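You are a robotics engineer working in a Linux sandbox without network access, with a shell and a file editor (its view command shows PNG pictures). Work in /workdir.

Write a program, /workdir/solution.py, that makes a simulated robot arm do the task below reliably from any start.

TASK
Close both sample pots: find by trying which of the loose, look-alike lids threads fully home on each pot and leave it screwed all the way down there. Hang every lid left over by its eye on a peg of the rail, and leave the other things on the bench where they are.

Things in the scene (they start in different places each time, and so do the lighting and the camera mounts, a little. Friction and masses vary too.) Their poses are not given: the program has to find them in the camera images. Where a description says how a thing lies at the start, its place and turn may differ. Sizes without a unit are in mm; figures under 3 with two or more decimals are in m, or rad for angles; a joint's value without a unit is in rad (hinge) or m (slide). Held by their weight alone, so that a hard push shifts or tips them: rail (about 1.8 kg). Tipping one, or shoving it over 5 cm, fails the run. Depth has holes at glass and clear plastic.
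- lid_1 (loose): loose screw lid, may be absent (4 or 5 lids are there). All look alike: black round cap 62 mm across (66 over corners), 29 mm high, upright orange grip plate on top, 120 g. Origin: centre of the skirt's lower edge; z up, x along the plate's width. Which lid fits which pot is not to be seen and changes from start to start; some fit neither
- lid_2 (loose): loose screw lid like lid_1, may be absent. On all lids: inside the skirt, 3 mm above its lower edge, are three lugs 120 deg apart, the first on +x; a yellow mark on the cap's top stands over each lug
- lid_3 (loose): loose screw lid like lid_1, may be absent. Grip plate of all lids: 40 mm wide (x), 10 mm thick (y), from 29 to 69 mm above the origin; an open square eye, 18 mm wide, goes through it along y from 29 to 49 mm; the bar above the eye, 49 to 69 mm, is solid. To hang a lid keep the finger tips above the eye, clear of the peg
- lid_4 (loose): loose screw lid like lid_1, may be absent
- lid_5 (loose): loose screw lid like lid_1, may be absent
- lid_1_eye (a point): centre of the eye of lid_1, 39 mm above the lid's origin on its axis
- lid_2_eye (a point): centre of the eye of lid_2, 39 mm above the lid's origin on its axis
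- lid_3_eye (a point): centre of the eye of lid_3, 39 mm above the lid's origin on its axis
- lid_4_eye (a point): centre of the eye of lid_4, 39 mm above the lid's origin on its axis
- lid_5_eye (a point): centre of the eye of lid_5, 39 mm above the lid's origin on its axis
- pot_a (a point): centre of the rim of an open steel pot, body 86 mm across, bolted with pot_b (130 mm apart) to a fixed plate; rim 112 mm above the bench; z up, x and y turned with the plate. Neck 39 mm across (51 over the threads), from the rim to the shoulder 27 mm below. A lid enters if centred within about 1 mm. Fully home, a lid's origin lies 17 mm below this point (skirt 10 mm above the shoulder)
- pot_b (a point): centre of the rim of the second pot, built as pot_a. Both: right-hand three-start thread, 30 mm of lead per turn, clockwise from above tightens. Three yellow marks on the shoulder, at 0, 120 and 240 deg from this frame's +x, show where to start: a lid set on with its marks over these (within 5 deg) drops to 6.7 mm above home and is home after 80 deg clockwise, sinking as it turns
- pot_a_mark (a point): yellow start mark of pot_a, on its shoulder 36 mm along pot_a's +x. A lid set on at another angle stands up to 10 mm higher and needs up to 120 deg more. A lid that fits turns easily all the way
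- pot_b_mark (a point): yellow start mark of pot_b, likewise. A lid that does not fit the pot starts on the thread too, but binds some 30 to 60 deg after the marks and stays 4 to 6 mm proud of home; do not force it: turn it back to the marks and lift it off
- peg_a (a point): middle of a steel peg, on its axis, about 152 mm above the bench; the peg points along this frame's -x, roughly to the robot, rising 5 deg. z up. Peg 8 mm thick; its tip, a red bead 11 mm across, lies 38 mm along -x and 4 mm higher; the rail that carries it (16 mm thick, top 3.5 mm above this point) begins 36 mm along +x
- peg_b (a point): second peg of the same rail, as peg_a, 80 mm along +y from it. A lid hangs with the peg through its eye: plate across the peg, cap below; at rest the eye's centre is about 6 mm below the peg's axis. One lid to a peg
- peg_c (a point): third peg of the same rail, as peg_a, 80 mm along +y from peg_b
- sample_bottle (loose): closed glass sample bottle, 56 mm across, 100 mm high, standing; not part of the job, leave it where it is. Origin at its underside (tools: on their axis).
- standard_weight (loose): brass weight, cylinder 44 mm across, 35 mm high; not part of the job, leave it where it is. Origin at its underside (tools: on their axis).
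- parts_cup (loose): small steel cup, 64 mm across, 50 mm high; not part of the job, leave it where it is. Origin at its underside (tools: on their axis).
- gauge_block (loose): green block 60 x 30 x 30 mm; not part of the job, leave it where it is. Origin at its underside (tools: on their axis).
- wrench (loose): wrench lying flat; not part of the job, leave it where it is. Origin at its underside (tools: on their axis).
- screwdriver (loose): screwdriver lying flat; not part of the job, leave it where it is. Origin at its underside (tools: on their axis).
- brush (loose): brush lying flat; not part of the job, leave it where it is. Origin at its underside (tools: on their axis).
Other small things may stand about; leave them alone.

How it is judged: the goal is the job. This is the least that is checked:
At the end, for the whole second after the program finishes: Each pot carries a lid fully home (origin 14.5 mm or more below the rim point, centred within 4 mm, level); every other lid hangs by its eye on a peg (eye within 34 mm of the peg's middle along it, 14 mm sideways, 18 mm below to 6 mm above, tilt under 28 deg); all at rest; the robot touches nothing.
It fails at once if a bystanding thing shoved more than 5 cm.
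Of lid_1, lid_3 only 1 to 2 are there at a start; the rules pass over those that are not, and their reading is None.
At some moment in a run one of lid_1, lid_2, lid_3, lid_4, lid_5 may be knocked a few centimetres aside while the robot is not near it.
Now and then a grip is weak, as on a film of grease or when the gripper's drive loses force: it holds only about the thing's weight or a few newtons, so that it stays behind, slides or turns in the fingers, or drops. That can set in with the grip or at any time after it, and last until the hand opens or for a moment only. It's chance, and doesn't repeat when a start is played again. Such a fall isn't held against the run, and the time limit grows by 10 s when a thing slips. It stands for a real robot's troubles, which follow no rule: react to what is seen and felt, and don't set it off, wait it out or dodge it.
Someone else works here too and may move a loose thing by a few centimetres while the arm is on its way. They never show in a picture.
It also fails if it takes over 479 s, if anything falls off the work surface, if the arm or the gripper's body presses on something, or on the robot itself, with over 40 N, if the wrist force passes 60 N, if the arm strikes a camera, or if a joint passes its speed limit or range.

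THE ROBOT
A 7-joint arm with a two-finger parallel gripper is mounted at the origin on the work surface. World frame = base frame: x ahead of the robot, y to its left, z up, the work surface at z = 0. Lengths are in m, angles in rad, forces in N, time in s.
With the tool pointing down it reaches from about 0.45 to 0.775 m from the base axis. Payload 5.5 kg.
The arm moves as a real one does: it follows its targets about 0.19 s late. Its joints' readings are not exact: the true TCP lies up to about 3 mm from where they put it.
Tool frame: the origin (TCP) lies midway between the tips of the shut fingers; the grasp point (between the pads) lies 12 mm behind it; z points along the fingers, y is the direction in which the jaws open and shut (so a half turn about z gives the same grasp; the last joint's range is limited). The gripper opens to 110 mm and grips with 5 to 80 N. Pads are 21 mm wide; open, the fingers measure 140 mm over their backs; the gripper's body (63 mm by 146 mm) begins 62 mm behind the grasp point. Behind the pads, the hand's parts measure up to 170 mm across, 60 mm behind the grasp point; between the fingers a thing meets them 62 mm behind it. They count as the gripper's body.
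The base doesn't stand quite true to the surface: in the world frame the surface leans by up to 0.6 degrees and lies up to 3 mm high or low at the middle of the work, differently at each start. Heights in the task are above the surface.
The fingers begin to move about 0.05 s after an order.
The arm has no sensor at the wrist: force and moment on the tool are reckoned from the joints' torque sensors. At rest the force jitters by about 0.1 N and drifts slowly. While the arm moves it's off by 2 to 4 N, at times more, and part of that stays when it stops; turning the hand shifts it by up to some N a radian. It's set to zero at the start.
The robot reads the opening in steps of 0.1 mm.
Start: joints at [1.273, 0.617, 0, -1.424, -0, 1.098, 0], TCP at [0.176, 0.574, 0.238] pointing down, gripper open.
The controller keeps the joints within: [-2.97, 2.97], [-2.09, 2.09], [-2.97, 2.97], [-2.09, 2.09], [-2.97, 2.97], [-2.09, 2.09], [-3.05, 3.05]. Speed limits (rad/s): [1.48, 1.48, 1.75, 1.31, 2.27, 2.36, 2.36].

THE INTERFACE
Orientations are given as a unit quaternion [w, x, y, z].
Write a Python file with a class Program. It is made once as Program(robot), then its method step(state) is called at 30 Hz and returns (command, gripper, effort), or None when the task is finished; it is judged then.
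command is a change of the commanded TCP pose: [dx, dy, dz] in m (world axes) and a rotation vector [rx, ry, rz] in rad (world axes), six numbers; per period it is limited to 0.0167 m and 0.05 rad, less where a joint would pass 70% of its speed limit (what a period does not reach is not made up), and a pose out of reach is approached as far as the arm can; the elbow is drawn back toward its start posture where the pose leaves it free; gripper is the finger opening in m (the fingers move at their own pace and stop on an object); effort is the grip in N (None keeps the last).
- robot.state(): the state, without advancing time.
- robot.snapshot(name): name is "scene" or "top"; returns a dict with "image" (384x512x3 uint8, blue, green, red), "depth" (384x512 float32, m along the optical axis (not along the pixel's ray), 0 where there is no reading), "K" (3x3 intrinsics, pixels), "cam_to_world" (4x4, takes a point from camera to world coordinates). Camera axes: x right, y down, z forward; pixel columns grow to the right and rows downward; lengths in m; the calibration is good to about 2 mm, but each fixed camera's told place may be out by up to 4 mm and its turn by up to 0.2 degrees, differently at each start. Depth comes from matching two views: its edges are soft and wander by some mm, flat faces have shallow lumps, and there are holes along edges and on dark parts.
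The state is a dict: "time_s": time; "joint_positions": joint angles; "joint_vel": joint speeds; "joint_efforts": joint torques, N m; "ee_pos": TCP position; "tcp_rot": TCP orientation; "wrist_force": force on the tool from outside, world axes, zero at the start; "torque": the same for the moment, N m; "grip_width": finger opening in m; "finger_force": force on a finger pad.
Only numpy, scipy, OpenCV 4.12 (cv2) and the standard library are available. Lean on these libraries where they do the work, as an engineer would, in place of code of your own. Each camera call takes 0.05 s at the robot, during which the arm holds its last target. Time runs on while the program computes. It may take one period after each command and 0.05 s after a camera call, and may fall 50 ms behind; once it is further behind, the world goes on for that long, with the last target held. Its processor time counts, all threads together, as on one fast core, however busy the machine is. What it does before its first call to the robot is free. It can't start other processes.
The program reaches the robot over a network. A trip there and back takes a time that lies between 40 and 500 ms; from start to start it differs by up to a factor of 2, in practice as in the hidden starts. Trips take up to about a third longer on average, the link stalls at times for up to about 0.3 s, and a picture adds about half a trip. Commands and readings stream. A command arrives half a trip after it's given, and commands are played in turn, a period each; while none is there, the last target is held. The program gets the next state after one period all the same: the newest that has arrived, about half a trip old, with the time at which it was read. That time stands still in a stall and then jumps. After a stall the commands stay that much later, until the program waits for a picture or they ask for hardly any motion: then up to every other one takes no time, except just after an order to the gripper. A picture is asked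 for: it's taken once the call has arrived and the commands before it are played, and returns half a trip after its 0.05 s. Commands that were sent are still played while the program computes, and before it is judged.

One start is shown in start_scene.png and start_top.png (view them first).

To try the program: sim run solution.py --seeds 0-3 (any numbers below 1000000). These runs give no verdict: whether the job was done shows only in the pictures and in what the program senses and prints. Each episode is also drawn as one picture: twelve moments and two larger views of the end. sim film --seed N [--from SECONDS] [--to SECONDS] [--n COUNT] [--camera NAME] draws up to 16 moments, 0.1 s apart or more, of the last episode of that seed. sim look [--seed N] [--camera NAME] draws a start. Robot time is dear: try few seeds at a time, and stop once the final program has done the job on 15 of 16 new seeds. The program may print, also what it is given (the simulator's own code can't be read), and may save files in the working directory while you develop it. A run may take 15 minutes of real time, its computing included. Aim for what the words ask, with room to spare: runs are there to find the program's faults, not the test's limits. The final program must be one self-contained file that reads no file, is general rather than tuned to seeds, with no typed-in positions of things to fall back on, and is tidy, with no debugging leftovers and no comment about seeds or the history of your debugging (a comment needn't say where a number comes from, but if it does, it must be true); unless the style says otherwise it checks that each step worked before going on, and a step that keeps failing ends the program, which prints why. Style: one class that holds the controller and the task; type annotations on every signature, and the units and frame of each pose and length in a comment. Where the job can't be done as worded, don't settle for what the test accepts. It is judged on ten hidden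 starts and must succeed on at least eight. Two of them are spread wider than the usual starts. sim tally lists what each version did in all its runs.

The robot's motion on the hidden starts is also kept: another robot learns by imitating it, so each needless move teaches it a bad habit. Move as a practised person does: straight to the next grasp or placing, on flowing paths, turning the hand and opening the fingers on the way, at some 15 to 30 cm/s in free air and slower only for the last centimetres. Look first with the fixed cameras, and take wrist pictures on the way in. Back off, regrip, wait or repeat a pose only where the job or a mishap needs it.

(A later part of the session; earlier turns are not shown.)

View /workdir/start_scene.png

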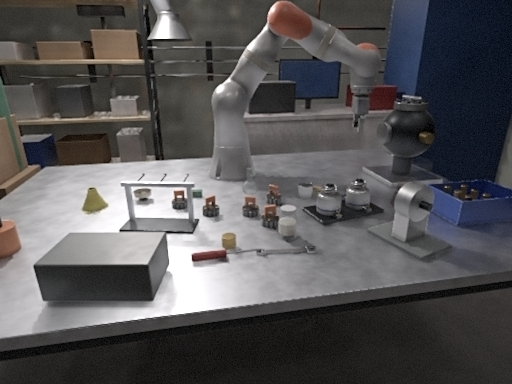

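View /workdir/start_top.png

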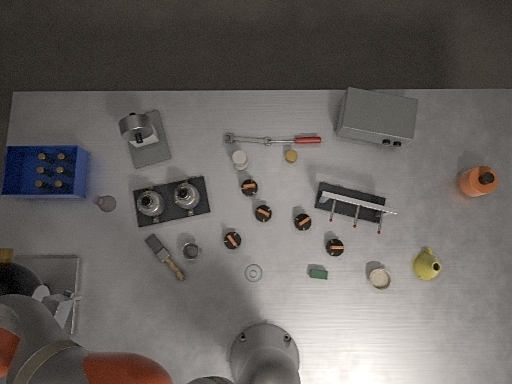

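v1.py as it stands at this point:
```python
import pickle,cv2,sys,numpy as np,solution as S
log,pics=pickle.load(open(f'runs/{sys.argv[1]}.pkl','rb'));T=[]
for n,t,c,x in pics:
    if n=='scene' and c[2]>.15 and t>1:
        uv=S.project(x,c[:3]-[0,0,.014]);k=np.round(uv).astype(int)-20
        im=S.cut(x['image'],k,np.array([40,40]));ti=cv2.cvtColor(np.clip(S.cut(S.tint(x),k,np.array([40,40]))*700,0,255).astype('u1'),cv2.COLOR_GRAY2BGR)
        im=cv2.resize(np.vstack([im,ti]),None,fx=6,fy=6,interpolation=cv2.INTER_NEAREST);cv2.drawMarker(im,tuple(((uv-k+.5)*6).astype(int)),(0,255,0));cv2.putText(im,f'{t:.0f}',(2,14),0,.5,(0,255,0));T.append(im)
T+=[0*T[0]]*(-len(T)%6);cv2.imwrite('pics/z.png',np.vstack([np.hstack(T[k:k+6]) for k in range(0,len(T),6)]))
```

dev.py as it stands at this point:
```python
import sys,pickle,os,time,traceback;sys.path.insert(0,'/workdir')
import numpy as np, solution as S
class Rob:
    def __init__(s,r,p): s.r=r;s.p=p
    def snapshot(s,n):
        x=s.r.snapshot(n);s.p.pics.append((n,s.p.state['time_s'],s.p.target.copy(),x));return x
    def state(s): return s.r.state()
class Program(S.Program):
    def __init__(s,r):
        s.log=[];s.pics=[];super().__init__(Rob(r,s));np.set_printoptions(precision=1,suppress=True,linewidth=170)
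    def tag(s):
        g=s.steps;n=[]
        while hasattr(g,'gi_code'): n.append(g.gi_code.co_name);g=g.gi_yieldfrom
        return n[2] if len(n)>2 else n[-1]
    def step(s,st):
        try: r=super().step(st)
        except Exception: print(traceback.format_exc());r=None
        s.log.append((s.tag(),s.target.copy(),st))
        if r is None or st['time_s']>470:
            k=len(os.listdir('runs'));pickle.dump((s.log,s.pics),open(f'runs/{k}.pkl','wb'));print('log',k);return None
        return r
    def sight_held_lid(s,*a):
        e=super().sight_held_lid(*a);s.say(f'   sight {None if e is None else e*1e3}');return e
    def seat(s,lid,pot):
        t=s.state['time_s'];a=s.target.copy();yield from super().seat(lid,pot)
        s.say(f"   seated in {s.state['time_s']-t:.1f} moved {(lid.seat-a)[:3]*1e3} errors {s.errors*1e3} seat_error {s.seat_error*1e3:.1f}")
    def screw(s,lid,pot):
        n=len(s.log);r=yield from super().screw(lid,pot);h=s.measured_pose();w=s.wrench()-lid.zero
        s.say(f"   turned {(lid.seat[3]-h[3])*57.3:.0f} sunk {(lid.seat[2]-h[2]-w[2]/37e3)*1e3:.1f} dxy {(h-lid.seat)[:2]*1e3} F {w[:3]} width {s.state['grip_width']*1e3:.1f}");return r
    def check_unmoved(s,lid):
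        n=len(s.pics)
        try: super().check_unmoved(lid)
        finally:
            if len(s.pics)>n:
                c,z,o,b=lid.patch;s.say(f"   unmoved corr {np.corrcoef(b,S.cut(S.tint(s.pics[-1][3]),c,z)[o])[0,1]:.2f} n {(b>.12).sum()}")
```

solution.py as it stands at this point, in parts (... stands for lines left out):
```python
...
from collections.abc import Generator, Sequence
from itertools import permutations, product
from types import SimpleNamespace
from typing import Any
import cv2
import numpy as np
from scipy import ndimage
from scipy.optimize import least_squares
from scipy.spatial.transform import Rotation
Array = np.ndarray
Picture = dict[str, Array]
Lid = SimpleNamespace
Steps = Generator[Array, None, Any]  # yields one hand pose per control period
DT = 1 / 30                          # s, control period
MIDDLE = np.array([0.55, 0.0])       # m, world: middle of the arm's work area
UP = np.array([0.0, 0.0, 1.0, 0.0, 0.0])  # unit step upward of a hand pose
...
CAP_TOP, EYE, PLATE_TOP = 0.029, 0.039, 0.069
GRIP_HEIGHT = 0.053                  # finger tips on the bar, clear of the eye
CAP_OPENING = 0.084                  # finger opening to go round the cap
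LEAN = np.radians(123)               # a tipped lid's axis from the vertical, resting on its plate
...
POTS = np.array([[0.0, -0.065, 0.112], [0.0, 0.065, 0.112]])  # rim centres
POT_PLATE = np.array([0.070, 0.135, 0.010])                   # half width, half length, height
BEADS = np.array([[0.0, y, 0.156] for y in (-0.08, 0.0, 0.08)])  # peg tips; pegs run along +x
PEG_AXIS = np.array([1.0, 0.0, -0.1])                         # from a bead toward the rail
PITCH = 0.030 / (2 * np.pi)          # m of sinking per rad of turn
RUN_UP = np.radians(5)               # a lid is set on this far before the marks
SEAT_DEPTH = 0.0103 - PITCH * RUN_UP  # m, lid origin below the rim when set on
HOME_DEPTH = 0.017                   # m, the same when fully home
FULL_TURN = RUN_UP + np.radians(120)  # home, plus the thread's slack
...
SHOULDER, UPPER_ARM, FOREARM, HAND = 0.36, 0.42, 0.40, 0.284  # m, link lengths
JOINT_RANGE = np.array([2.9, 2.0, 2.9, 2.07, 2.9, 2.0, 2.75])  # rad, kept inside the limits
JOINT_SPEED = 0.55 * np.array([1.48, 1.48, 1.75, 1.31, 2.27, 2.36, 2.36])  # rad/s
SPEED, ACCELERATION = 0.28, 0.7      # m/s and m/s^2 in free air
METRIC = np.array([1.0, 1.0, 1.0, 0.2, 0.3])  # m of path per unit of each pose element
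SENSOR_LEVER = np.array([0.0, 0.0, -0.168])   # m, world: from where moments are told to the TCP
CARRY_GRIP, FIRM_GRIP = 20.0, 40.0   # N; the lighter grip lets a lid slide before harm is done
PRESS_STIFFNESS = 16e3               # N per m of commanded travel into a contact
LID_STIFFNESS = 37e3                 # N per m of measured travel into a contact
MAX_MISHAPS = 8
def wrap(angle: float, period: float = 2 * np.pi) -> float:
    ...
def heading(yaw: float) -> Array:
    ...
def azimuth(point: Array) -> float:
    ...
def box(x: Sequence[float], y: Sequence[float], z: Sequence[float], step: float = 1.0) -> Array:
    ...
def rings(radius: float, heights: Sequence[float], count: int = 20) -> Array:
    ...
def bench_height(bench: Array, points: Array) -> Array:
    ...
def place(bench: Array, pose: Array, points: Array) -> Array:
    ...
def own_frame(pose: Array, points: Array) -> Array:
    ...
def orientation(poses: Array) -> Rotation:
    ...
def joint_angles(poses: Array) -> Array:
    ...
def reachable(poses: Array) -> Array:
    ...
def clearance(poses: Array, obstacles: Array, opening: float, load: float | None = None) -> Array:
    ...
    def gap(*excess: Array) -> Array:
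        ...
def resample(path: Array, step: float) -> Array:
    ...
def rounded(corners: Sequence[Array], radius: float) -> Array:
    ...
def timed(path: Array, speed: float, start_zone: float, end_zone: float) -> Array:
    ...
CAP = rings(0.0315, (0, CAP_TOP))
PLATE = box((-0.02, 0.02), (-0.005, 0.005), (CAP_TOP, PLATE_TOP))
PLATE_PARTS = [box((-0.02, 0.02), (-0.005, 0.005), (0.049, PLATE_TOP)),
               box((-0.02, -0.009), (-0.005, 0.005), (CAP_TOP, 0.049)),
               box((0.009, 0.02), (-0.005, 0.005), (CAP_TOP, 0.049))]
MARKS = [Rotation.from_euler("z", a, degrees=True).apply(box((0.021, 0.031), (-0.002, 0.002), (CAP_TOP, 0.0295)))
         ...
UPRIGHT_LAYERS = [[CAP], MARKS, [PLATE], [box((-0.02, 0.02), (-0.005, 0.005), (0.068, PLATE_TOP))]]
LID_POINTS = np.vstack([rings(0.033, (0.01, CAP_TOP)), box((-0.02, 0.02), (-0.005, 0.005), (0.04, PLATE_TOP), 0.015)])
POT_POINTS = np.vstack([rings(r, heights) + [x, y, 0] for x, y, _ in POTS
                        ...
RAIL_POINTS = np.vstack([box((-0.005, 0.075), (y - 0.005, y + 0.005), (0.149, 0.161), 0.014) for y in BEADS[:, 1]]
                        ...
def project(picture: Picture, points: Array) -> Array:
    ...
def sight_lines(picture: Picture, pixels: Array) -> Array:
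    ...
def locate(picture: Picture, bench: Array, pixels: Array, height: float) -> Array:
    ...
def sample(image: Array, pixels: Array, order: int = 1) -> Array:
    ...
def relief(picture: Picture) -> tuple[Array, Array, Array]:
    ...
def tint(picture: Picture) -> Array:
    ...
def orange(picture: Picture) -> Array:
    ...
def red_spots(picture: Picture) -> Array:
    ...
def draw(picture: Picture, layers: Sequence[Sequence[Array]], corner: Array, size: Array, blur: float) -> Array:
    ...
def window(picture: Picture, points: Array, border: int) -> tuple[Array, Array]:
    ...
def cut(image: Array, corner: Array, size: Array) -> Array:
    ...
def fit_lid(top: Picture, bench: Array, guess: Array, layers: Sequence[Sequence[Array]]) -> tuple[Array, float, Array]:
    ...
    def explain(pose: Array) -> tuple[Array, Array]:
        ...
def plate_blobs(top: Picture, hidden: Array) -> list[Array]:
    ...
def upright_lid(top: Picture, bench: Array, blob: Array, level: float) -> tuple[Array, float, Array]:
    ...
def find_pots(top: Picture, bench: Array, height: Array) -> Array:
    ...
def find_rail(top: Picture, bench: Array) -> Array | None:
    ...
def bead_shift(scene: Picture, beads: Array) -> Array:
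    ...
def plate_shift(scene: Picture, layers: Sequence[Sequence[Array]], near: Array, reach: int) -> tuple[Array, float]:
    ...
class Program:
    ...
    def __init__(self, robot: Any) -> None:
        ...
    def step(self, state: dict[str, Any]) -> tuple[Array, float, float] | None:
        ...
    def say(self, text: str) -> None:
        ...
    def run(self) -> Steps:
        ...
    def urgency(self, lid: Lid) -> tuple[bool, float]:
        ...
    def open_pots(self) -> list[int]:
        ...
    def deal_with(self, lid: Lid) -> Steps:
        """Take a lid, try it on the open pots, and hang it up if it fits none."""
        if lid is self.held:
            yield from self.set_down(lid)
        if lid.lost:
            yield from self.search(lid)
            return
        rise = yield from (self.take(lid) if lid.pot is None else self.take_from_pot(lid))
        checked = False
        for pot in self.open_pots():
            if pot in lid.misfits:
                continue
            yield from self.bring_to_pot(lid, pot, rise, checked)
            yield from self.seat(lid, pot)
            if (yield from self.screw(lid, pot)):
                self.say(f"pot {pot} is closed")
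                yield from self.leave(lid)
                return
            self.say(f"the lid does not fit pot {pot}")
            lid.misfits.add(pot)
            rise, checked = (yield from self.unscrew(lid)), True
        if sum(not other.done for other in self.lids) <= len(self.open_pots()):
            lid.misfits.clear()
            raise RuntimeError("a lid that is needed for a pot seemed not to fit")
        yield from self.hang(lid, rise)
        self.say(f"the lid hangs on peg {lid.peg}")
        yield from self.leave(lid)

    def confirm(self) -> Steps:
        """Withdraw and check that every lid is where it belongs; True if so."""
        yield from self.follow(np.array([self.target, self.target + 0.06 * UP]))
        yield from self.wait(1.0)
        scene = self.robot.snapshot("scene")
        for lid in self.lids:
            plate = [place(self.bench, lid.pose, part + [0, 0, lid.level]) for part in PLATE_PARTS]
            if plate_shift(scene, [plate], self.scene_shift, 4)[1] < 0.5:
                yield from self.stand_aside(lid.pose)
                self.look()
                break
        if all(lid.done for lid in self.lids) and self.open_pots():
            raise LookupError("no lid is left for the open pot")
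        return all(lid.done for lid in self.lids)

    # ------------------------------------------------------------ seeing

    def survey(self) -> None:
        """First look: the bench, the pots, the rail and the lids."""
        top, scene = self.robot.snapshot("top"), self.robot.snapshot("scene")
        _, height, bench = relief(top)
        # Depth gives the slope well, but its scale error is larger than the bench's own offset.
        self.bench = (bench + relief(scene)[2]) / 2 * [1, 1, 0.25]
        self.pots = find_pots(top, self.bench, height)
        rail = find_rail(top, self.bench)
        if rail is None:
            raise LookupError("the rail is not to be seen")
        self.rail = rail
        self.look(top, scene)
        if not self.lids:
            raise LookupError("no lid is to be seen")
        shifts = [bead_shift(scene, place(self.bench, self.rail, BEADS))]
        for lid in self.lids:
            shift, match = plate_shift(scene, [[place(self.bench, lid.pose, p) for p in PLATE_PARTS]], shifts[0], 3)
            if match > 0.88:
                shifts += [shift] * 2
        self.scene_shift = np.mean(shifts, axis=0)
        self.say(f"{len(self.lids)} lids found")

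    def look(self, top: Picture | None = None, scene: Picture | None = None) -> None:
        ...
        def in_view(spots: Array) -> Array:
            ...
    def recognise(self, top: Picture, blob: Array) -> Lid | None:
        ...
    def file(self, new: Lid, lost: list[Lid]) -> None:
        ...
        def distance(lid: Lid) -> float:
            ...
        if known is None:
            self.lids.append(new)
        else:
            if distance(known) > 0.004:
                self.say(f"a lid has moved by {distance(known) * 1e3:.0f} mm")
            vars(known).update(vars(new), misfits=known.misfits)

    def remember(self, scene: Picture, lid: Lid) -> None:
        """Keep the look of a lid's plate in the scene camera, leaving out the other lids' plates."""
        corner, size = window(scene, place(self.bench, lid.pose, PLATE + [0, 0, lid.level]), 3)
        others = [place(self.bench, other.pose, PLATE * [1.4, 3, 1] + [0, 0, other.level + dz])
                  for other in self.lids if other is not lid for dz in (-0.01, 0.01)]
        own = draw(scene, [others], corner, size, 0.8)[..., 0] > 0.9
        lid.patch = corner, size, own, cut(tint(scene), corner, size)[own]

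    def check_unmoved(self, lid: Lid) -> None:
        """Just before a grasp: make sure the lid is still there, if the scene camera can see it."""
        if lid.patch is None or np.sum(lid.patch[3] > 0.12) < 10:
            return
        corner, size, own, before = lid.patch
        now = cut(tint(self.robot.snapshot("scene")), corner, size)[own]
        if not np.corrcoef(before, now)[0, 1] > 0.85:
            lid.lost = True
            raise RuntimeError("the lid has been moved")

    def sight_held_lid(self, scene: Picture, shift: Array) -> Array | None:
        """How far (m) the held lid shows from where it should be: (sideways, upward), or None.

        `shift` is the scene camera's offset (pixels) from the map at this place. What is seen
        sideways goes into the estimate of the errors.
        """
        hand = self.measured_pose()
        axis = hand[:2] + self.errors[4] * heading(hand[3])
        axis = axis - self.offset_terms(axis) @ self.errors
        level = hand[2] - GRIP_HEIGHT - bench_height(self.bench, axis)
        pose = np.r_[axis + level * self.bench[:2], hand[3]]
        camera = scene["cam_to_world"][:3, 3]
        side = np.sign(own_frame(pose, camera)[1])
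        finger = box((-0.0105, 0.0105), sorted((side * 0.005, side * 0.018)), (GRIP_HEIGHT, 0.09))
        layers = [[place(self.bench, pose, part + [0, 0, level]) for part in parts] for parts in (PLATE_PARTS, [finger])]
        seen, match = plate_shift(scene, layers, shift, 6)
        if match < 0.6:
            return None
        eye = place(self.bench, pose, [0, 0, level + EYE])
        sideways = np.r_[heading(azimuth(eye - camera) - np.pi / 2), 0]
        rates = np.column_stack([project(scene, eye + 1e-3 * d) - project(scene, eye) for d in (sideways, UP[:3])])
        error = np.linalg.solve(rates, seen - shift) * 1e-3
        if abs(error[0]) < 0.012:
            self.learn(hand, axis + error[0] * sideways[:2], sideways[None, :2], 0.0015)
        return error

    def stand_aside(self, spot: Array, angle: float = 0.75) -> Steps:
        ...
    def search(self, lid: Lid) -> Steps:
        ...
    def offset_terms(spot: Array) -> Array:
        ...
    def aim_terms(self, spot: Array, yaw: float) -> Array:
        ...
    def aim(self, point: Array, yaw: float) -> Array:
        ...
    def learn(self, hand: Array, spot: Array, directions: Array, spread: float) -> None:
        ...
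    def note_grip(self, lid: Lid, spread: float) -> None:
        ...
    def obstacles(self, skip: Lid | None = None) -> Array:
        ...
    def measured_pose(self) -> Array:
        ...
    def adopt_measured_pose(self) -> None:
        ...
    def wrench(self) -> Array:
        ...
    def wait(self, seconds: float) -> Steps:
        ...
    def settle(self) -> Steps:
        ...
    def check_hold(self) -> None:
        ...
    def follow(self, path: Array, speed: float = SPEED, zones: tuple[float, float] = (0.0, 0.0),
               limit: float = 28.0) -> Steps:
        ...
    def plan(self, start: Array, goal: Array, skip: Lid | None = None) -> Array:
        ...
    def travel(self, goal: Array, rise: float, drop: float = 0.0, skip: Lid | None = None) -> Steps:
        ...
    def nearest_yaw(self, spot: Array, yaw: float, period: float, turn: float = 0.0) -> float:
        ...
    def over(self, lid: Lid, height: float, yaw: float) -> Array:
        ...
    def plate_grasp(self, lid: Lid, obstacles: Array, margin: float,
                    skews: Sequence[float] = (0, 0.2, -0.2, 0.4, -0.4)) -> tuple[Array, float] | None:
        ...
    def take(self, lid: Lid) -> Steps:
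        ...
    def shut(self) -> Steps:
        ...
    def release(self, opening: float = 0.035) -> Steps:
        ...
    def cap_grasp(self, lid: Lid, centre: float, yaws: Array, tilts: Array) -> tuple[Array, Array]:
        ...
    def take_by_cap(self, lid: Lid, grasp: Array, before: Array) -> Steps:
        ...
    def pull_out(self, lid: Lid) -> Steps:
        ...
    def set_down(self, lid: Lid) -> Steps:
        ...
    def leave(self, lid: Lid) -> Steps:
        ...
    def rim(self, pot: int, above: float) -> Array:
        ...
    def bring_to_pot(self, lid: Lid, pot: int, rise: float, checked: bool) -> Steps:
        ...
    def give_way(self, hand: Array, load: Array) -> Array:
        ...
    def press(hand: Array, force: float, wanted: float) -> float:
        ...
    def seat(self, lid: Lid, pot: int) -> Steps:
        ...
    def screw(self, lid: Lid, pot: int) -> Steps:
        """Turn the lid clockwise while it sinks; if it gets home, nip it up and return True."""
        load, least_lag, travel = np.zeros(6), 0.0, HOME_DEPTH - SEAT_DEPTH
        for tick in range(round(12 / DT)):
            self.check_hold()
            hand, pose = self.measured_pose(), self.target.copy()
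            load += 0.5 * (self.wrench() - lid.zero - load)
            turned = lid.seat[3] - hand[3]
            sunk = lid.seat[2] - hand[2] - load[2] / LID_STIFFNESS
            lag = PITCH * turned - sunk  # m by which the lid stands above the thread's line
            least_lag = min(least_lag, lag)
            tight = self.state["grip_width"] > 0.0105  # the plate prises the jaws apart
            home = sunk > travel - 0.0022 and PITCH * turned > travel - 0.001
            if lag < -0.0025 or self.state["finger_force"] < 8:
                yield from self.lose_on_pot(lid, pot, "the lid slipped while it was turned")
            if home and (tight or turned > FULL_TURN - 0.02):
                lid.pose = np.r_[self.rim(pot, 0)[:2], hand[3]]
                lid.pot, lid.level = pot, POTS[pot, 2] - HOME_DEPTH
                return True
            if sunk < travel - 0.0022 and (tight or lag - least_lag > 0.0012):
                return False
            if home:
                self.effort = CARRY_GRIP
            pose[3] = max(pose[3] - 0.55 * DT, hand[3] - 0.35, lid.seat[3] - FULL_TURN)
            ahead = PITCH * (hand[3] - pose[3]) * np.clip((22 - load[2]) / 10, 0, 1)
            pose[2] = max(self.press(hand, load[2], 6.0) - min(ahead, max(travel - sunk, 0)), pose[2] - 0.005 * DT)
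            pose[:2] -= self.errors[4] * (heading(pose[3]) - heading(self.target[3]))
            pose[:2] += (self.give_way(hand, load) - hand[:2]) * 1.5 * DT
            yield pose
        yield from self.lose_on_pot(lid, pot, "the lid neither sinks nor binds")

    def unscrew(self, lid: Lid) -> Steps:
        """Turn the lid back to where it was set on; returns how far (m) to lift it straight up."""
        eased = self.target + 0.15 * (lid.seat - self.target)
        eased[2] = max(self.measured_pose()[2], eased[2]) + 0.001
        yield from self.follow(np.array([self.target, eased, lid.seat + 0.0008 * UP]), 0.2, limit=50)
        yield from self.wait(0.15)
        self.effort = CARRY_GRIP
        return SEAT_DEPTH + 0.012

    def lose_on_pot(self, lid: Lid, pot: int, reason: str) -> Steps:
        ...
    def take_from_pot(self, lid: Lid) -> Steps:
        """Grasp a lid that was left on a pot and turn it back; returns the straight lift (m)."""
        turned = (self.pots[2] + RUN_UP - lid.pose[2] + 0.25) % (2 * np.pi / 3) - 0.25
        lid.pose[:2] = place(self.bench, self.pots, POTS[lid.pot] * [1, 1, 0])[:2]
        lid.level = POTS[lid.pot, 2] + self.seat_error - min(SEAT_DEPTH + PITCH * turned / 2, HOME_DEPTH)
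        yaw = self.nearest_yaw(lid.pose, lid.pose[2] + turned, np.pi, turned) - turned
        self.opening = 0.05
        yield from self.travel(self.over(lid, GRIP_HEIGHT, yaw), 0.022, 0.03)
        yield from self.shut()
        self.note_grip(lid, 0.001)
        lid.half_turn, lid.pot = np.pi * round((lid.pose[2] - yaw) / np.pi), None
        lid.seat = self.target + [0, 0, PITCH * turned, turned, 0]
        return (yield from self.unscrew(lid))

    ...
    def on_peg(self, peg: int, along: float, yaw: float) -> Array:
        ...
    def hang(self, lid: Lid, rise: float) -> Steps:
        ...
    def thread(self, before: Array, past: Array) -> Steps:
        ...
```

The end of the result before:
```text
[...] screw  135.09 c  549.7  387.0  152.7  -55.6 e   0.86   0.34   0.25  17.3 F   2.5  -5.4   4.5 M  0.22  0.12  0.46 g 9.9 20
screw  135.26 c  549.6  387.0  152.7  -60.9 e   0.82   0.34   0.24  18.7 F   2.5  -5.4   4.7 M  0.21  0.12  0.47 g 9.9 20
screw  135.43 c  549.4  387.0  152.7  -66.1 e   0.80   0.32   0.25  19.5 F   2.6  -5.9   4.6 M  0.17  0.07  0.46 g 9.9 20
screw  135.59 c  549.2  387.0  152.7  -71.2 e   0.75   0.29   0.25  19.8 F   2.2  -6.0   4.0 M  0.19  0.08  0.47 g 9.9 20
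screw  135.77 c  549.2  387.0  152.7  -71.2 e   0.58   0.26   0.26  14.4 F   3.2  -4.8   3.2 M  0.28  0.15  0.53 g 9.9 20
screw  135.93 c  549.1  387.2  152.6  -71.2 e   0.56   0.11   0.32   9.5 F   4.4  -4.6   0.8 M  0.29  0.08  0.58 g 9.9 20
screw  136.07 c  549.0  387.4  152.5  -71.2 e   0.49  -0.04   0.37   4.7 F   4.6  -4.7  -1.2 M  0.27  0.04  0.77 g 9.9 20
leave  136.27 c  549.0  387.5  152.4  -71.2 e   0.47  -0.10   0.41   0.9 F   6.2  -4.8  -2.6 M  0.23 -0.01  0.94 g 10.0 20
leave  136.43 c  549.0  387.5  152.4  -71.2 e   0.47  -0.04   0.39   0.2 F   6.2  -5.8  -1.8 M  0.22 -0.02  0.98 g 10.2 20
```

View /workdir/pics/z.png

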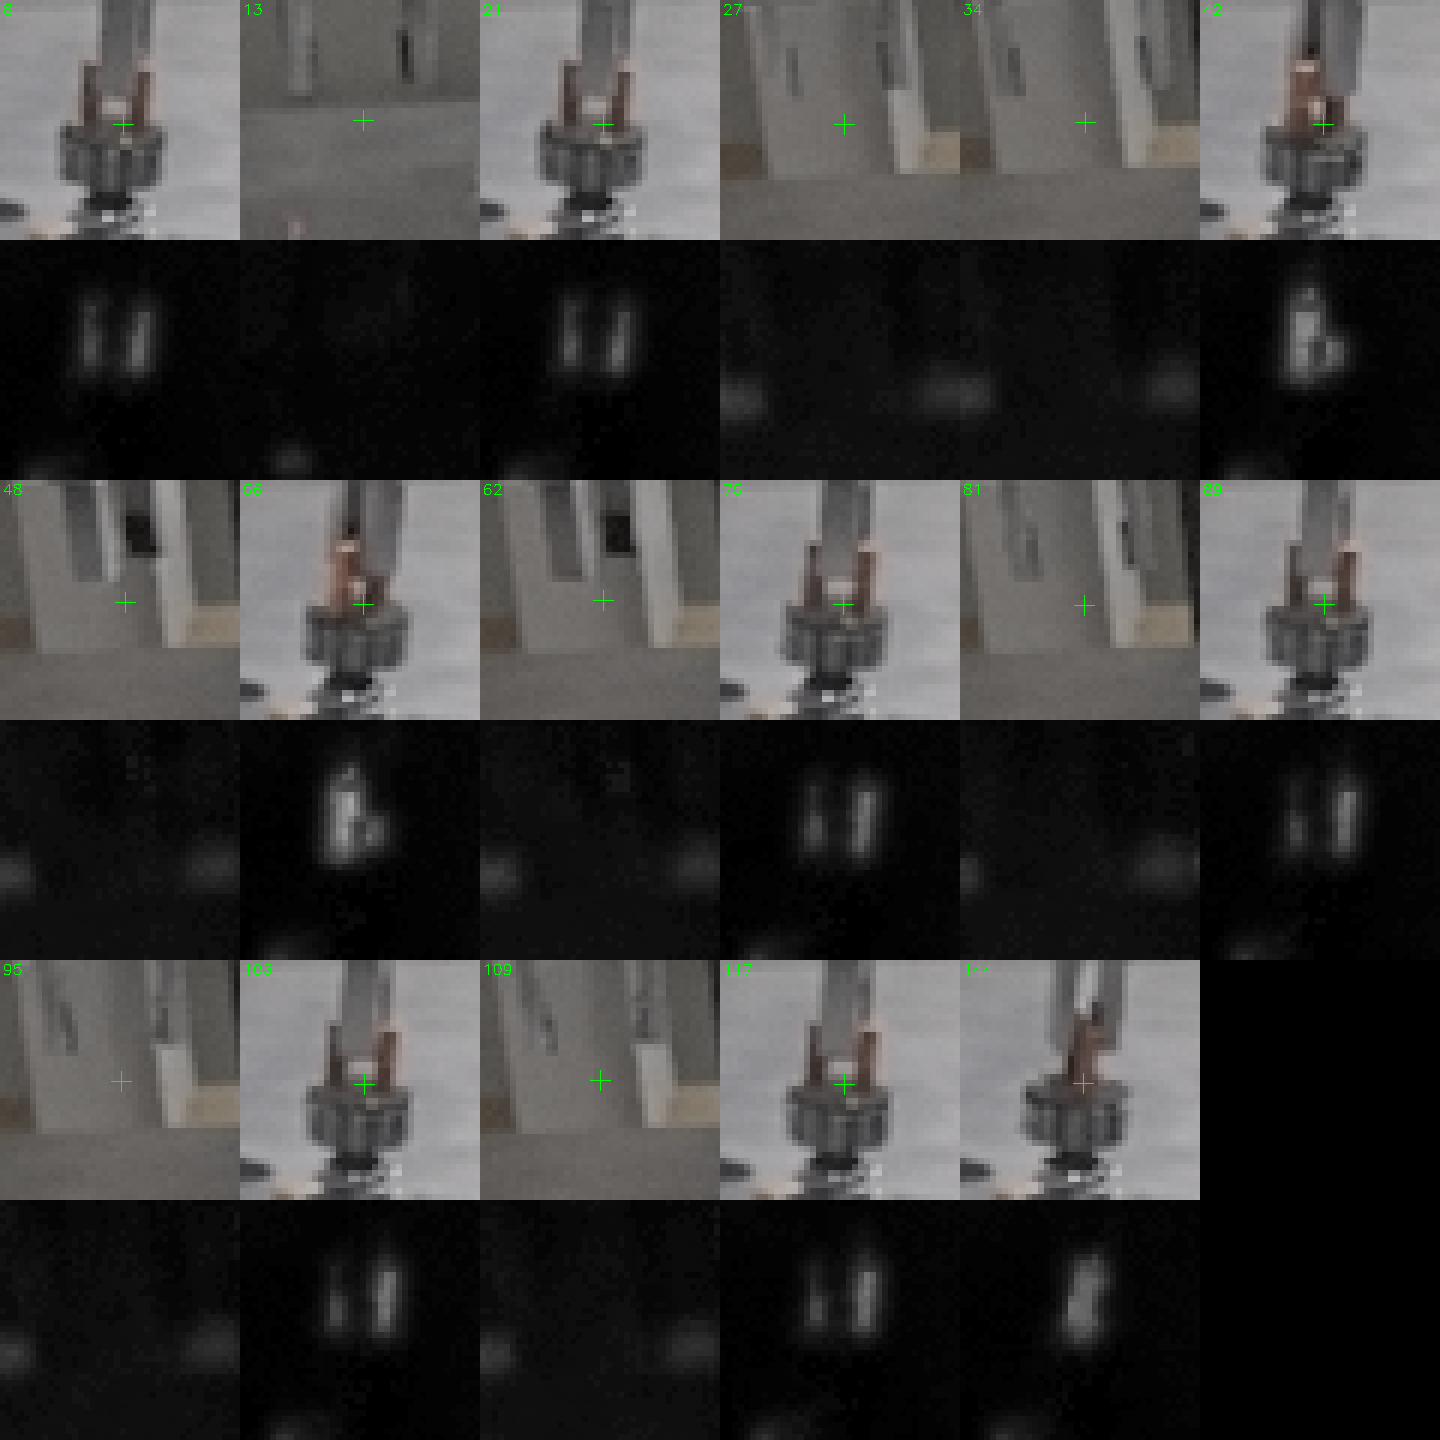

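```bash
cd /workdir; python3 - <<'E'
import pickle,cv2,numpy as np,solution as S
log,pics=pickle.load(open('runs/0.pkl','rb'));T=[]
P=[p for p in pics if p[0]=='scene']
c=[p for p in P if abs(p[1]-30.6)<.2][0][2];print(c)
for n,t,_,x in [P[0]]+[p for p in P if 25<p[1]<39]:
    k=np.round(S.project(x,c[:3]-[0,0,.044])).astype(int)-20
    im=S.cut(x['image'],k,np.array([40,40]));ti=cv2.cvtColor(np.clip(S.cut(S.tint(x),k,np.array([40,40]))*700,0,255).astype('u1'),cv2.COLOR_GRAY2BGR)
    im=cv2.resize(np.vstack([im,ti]),None,fx=7,fy=7,interpolation=cv2.INTER_NEAREST);cv2.putText(im,f'{t:.0f}',(2,14),0,.5,(0,255,0));T.append(im)
cv2.imwrite('pics/z.png',np.hstack(T))
E
```

View /workdir/pics/z.png

```text
[ 0.44031211 -0.03378385  0.09559173  0.96605546  0.        ]
```

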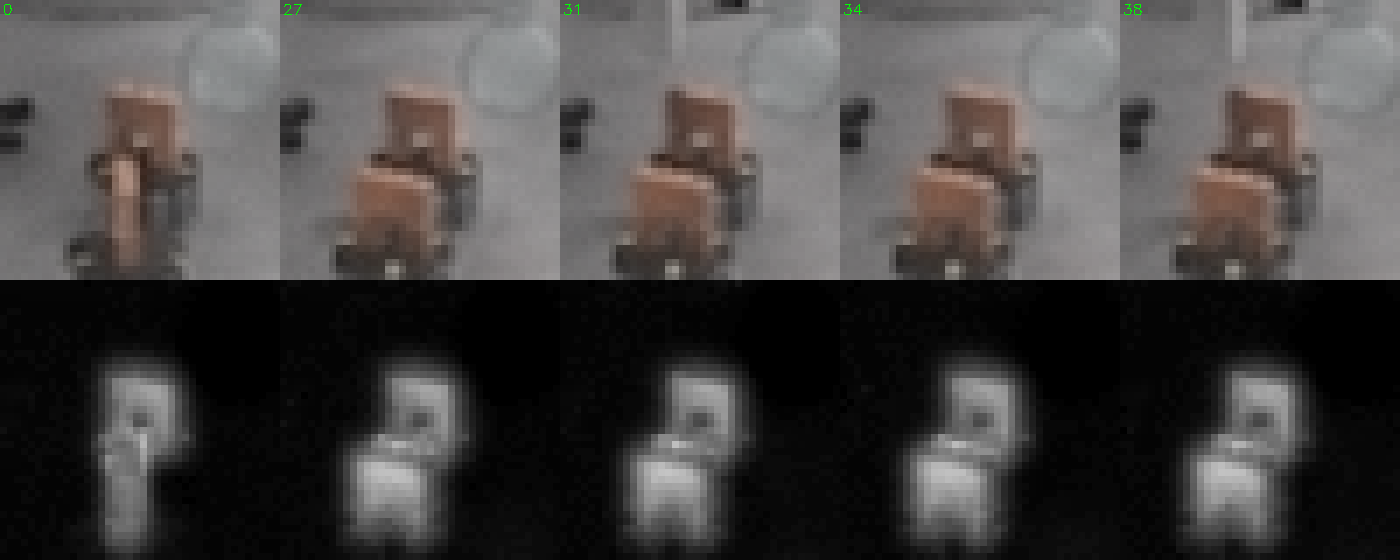

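```bash
cd /workdir; python3 - <<'E'
s=open('solution.py').read()
def rep(a,b,n=1):
    global s
    assert s.count(a)>=1,a
    s=s.replace(a,b)
a=s.index("    def remember(");b=s.index("    def sight_held_lid(")
s=s[:a]+'''    def free_of_others(self, scene: Picture, lid: Lid, corner: Array, size: Array) -> Array:
        """Mask of the pixels of a window in the scene camera that show no other lid's plate."""
        plates = [place(self.bench, other.pose, PLATE * [1.4, 3, 1] + [0, 0, other.level + dz])
                  for other in self.lids if other is not lid for dz in (-0.01, 0.01)]
        return draw(scene, [plates], corner, size, 0.8)[..., 0] > 0.9

    def remember(self, scene: Picture, lid: Lid) -> None:
        """Keep the look of a lid's plate in the scene camera."""
        corner, size = window(scene, place(self.bench, lid.pose, PLATE + [0, 0, lid.level]), 3)
        lid.patch = corner, size, self.free_of_others(scene, lid, corner, size), cut(tint(scene), corner, size)

    def likeness(self, scene: Picture, lid: Lid) -> float:
        """Correlation of a lid's place in the scene camera with its kept look; 1 if it is hidden."""
        corner, size, own, before = lid.patch
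        own = own & self.free_of_others(scene, lid, corner, size)
        if np.sum(before[own] > 0.12) < 10:
            return 1.0
        return float(np.corrcoef(before[own], cut(tint(scene), corner, size)[own] )[0, 1])

    def check_unmoved(self, lid: Lid) -> None:
        """Just before a grasp: make sure that the lid is still there."""
        if lid.patch is not None and not self.likeness(self.picture("scene"), lid) > 0.85:
            lid.lost = True
            raise RuntimeError("the lid has been moved")

'''.replace("[own] )","[own])")+s[b:]
rep("self.robot.snapshot(","self.picture(")
rep('''    def survey(self)''','''    def picture(self, camera: str) -> Picture:
        """Take a picture, and read the state that goes with it."""
        picture = self.robot.snapshot(camera)
        self.state = self.robot.state()
        return picture

    def survey(self)''')
a=s.index("        eased = self.target + 0.15");b=s.index("        yield from self.wait(0.15)\n        self.effort = CARRY_GRIP")
s=s[:a]+'''        end = lid.seat + 0.0006 * UP
        eased = self.target + 0.1 * (end - self.target)
        eased[2] = level
        share = np.clip((end[2] - level) / (PITCH * abs(end[3] - eased[3]) + 1e-6), 0.01, 0.99)
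        on_thread = end + share * (eased - end)  # up to here the lid turns in the thread's slack
        on_thread[2] = level
        yield from self.follow(np.array([self.target, eased, on_thread, end]), 0.2, limit=50)
'''+s[b:]
rep('''    def unscrew(self, lid: Lid) -> Steps:
        """Turn the lid back to where it was set on; returns how far (m) to lift it straight up."""''','''    def unscrew(self, lid: Lid, level: float) -> Steps:
        """Turn the lid back from the TCP's unloaded z (m, world); returns the straight lift (m)."""''')
rep("(yield from self.unscrew(lid)), True","(yield from self.unscrew(lid, lid.stop)), True")
rep("return (yield from self.unscrew(lid))","return (yield from self.unscrew(lid, self.target[2]))")
rep('''                lid.pose = np.r_[self.rim(pot, 0)[:2], hand[3]]
''','''                self.learn(hand, self.rim(pot, 0.04), np.eye(2), 0.0012)
                lid.pose = np.r_[self.rim(pot, 0)[:2], hand[3]]
''')
rep('''lag - least_lag > 0.0012):
''','''lag - least_lag > 0.0012):
                self.learn(hand, self.rim(pot, 0.04), np.eye(2), 0.0015)
                lid.stop = lid.seat[2] - sunk
''')
open('solution.py','w').write(s)
s=open('dev.py').read()
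a=s.index("    def check_unmoved")
s=s[:a]+'''    def likeness(s,sc,lid):
        r=super().likeness(sc,lid);s.say(f'   likeness {r:.3f}');return r
'''
s=s.replace("""h=s.measured_pose();w""","""h=s.measured_pose()
        L=[]
        for _,_,st in s.log[n:]:
            M=S.Rotation.from_quat(st['tcp_rot'],scalar_first=True).as_matrix();tu=S.wrap(lid.seat[3]-S.azimuth(M[:,1])+np.pi/2);su=lid.seat[2]-st['ee_pos'][2]-(st['wrist_force'][2]-lid.zero[2])/37e3
            if su<.0049: L.append(S.PITCH*tu-su)
        L=np.array(L)*1e3;s.say(f'   lag rise {(L-np.minimum.accumulate(np.minimum(L,0))).max():.2f} min {L.min():.2f}')
        w""").replace("k=len(os.listdir('runs'));","k=f'{len(os.listdir(\"runs\"))}_{int(s.pots[0]*1e3)}';")
open('dev.py','w').write(s)
E
time sim run dev.py --seeds 0-1
```

```text
seed 0: ran (143.22 s, 4.46 s of it while the program computed)
  peaks (forces smoothed over 0.04 s; joint_speed as a share of its limit): {'wrist_N': 22.92, 'joint_speed': 0.53}; upsets: ['lid_2 knocked at 52.8 s']
  printed:
       0.9 s  4 lids found
       4.9 s     likeness 0.990
       8.6 s     sight [-2.5 -0.7]
      14.0 s     seated in 5.0 moved [  0.1   0.1 -11.6] errors [-1.6  1.2  1.6  0.4 -0.4] seat_error -0.2
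      18.5 s     lag rise 0.42 min -0.06
      18.5 s     turned 124 sunk 7.0 dxy [-0.2 -1.6] F [ -2.5 -20.8  11.1] width 10.2
      18.5 s  pot 0 is closed
      21.6 s     likeness 0.993
      26.4 s     sight [ 0.7 -3.8]
      44.2 s  mishap: the lid does not go onto the pot
      54.4 s     likeness 0.994
      58.9 s     sight [-0.2  0.9]
      63.7 s     seated in 4.4 moved [  0.1   0.1 -10.2] errors [-1.7  0.7  1.6  0.6 -0.1] seat_error -0.3
      65.3 s     lag rise 1.17 min -0.25
      65.3 s     turned 34 sunk 1.8 dxy [-0.  -0.2] F [-2.3 -6.6 21.8] width 9.7
      65.3 s  the lid does not fit pot 1
      66.6 s  mishap: there is no clear path
      73.5 s  a lid has moved by 66 mm
      77.6 s     likeness 0.993
      78.9 s  mishap: there is no clear path
      87.9 s     likeness 0.991
      89.2 s  mishap: there is no clear path
      98.5 s     likeness 0.990
      99.8 s  mishap: there is no clear path
     108.7 s     likeness 0.994
     110.0 s  mishap: there is no clear path
     119.2 s     likeness 0.993
     120.5 s  mishap: there is no clear path
     129.5 s     likeness 0.993
     130.8 s  mishap: there is no clear path
     140.0 s     likeness 0.995
     141.3 s  mishap: there is no clear path
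     141.3 s  giving up: steps keep failing, the last: there is no clear path
    log 2_542
seed 1: ran (34.0 s, 0.92 s of it while the program computed)
  peaks (forces smoothed over 0.04 s; joint_speed as a share of its limit): {'wrist_N': 22.12, 'joint_speed': 0.37}
  printed:
       0.8 s  4 lids found
       5.0 s     likeness 0.995
       8.8 s     sight [4.  4.9]
      13.4 s     seated in 4.2 moved [ -0.   -0.1 -11.4] errors [ 3.  -2.5 -2.   0.4  0.8] seat_error 0.0
      14.8 s     lag rise 1.19 min -0.38
      14.8 s     turned 32 sunk 1.7 dxy [0.1 0.6] F [-2.5 -0.8 22. ] width 9.7
      14.8 s  the lid does not fit pot 0
      21.3 s     seated in 3.8 moved [ -0.3   0.6 -10. ] errors [ 2.8 -2.8 -1.1  0.1  0.5] seat_error -0.0
      22.8 s     lag rise 1.23 min -0.49
      22.8 s     turned 34 sunk 2.0 dxy [0.2 0.6] F [-2.7 -3.2 20.3] width 9.7
      22.8 s  the lid does not fit pot 1
      28.2 s     sight [-1.7 -0.6]
      31.1 s  the lid hangs on peg 0
      32.4 s  giving up: there is no room to pull a lid out to
    log 1_499
seed 0 drawn, picture: /workdir/pics/film_19_0.png
seed 1 drawn, picture: /workdir/pics/film_19_1.png
2 run

real	5m19.344s
user	0m0.043s
sys	0m0.012s
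```

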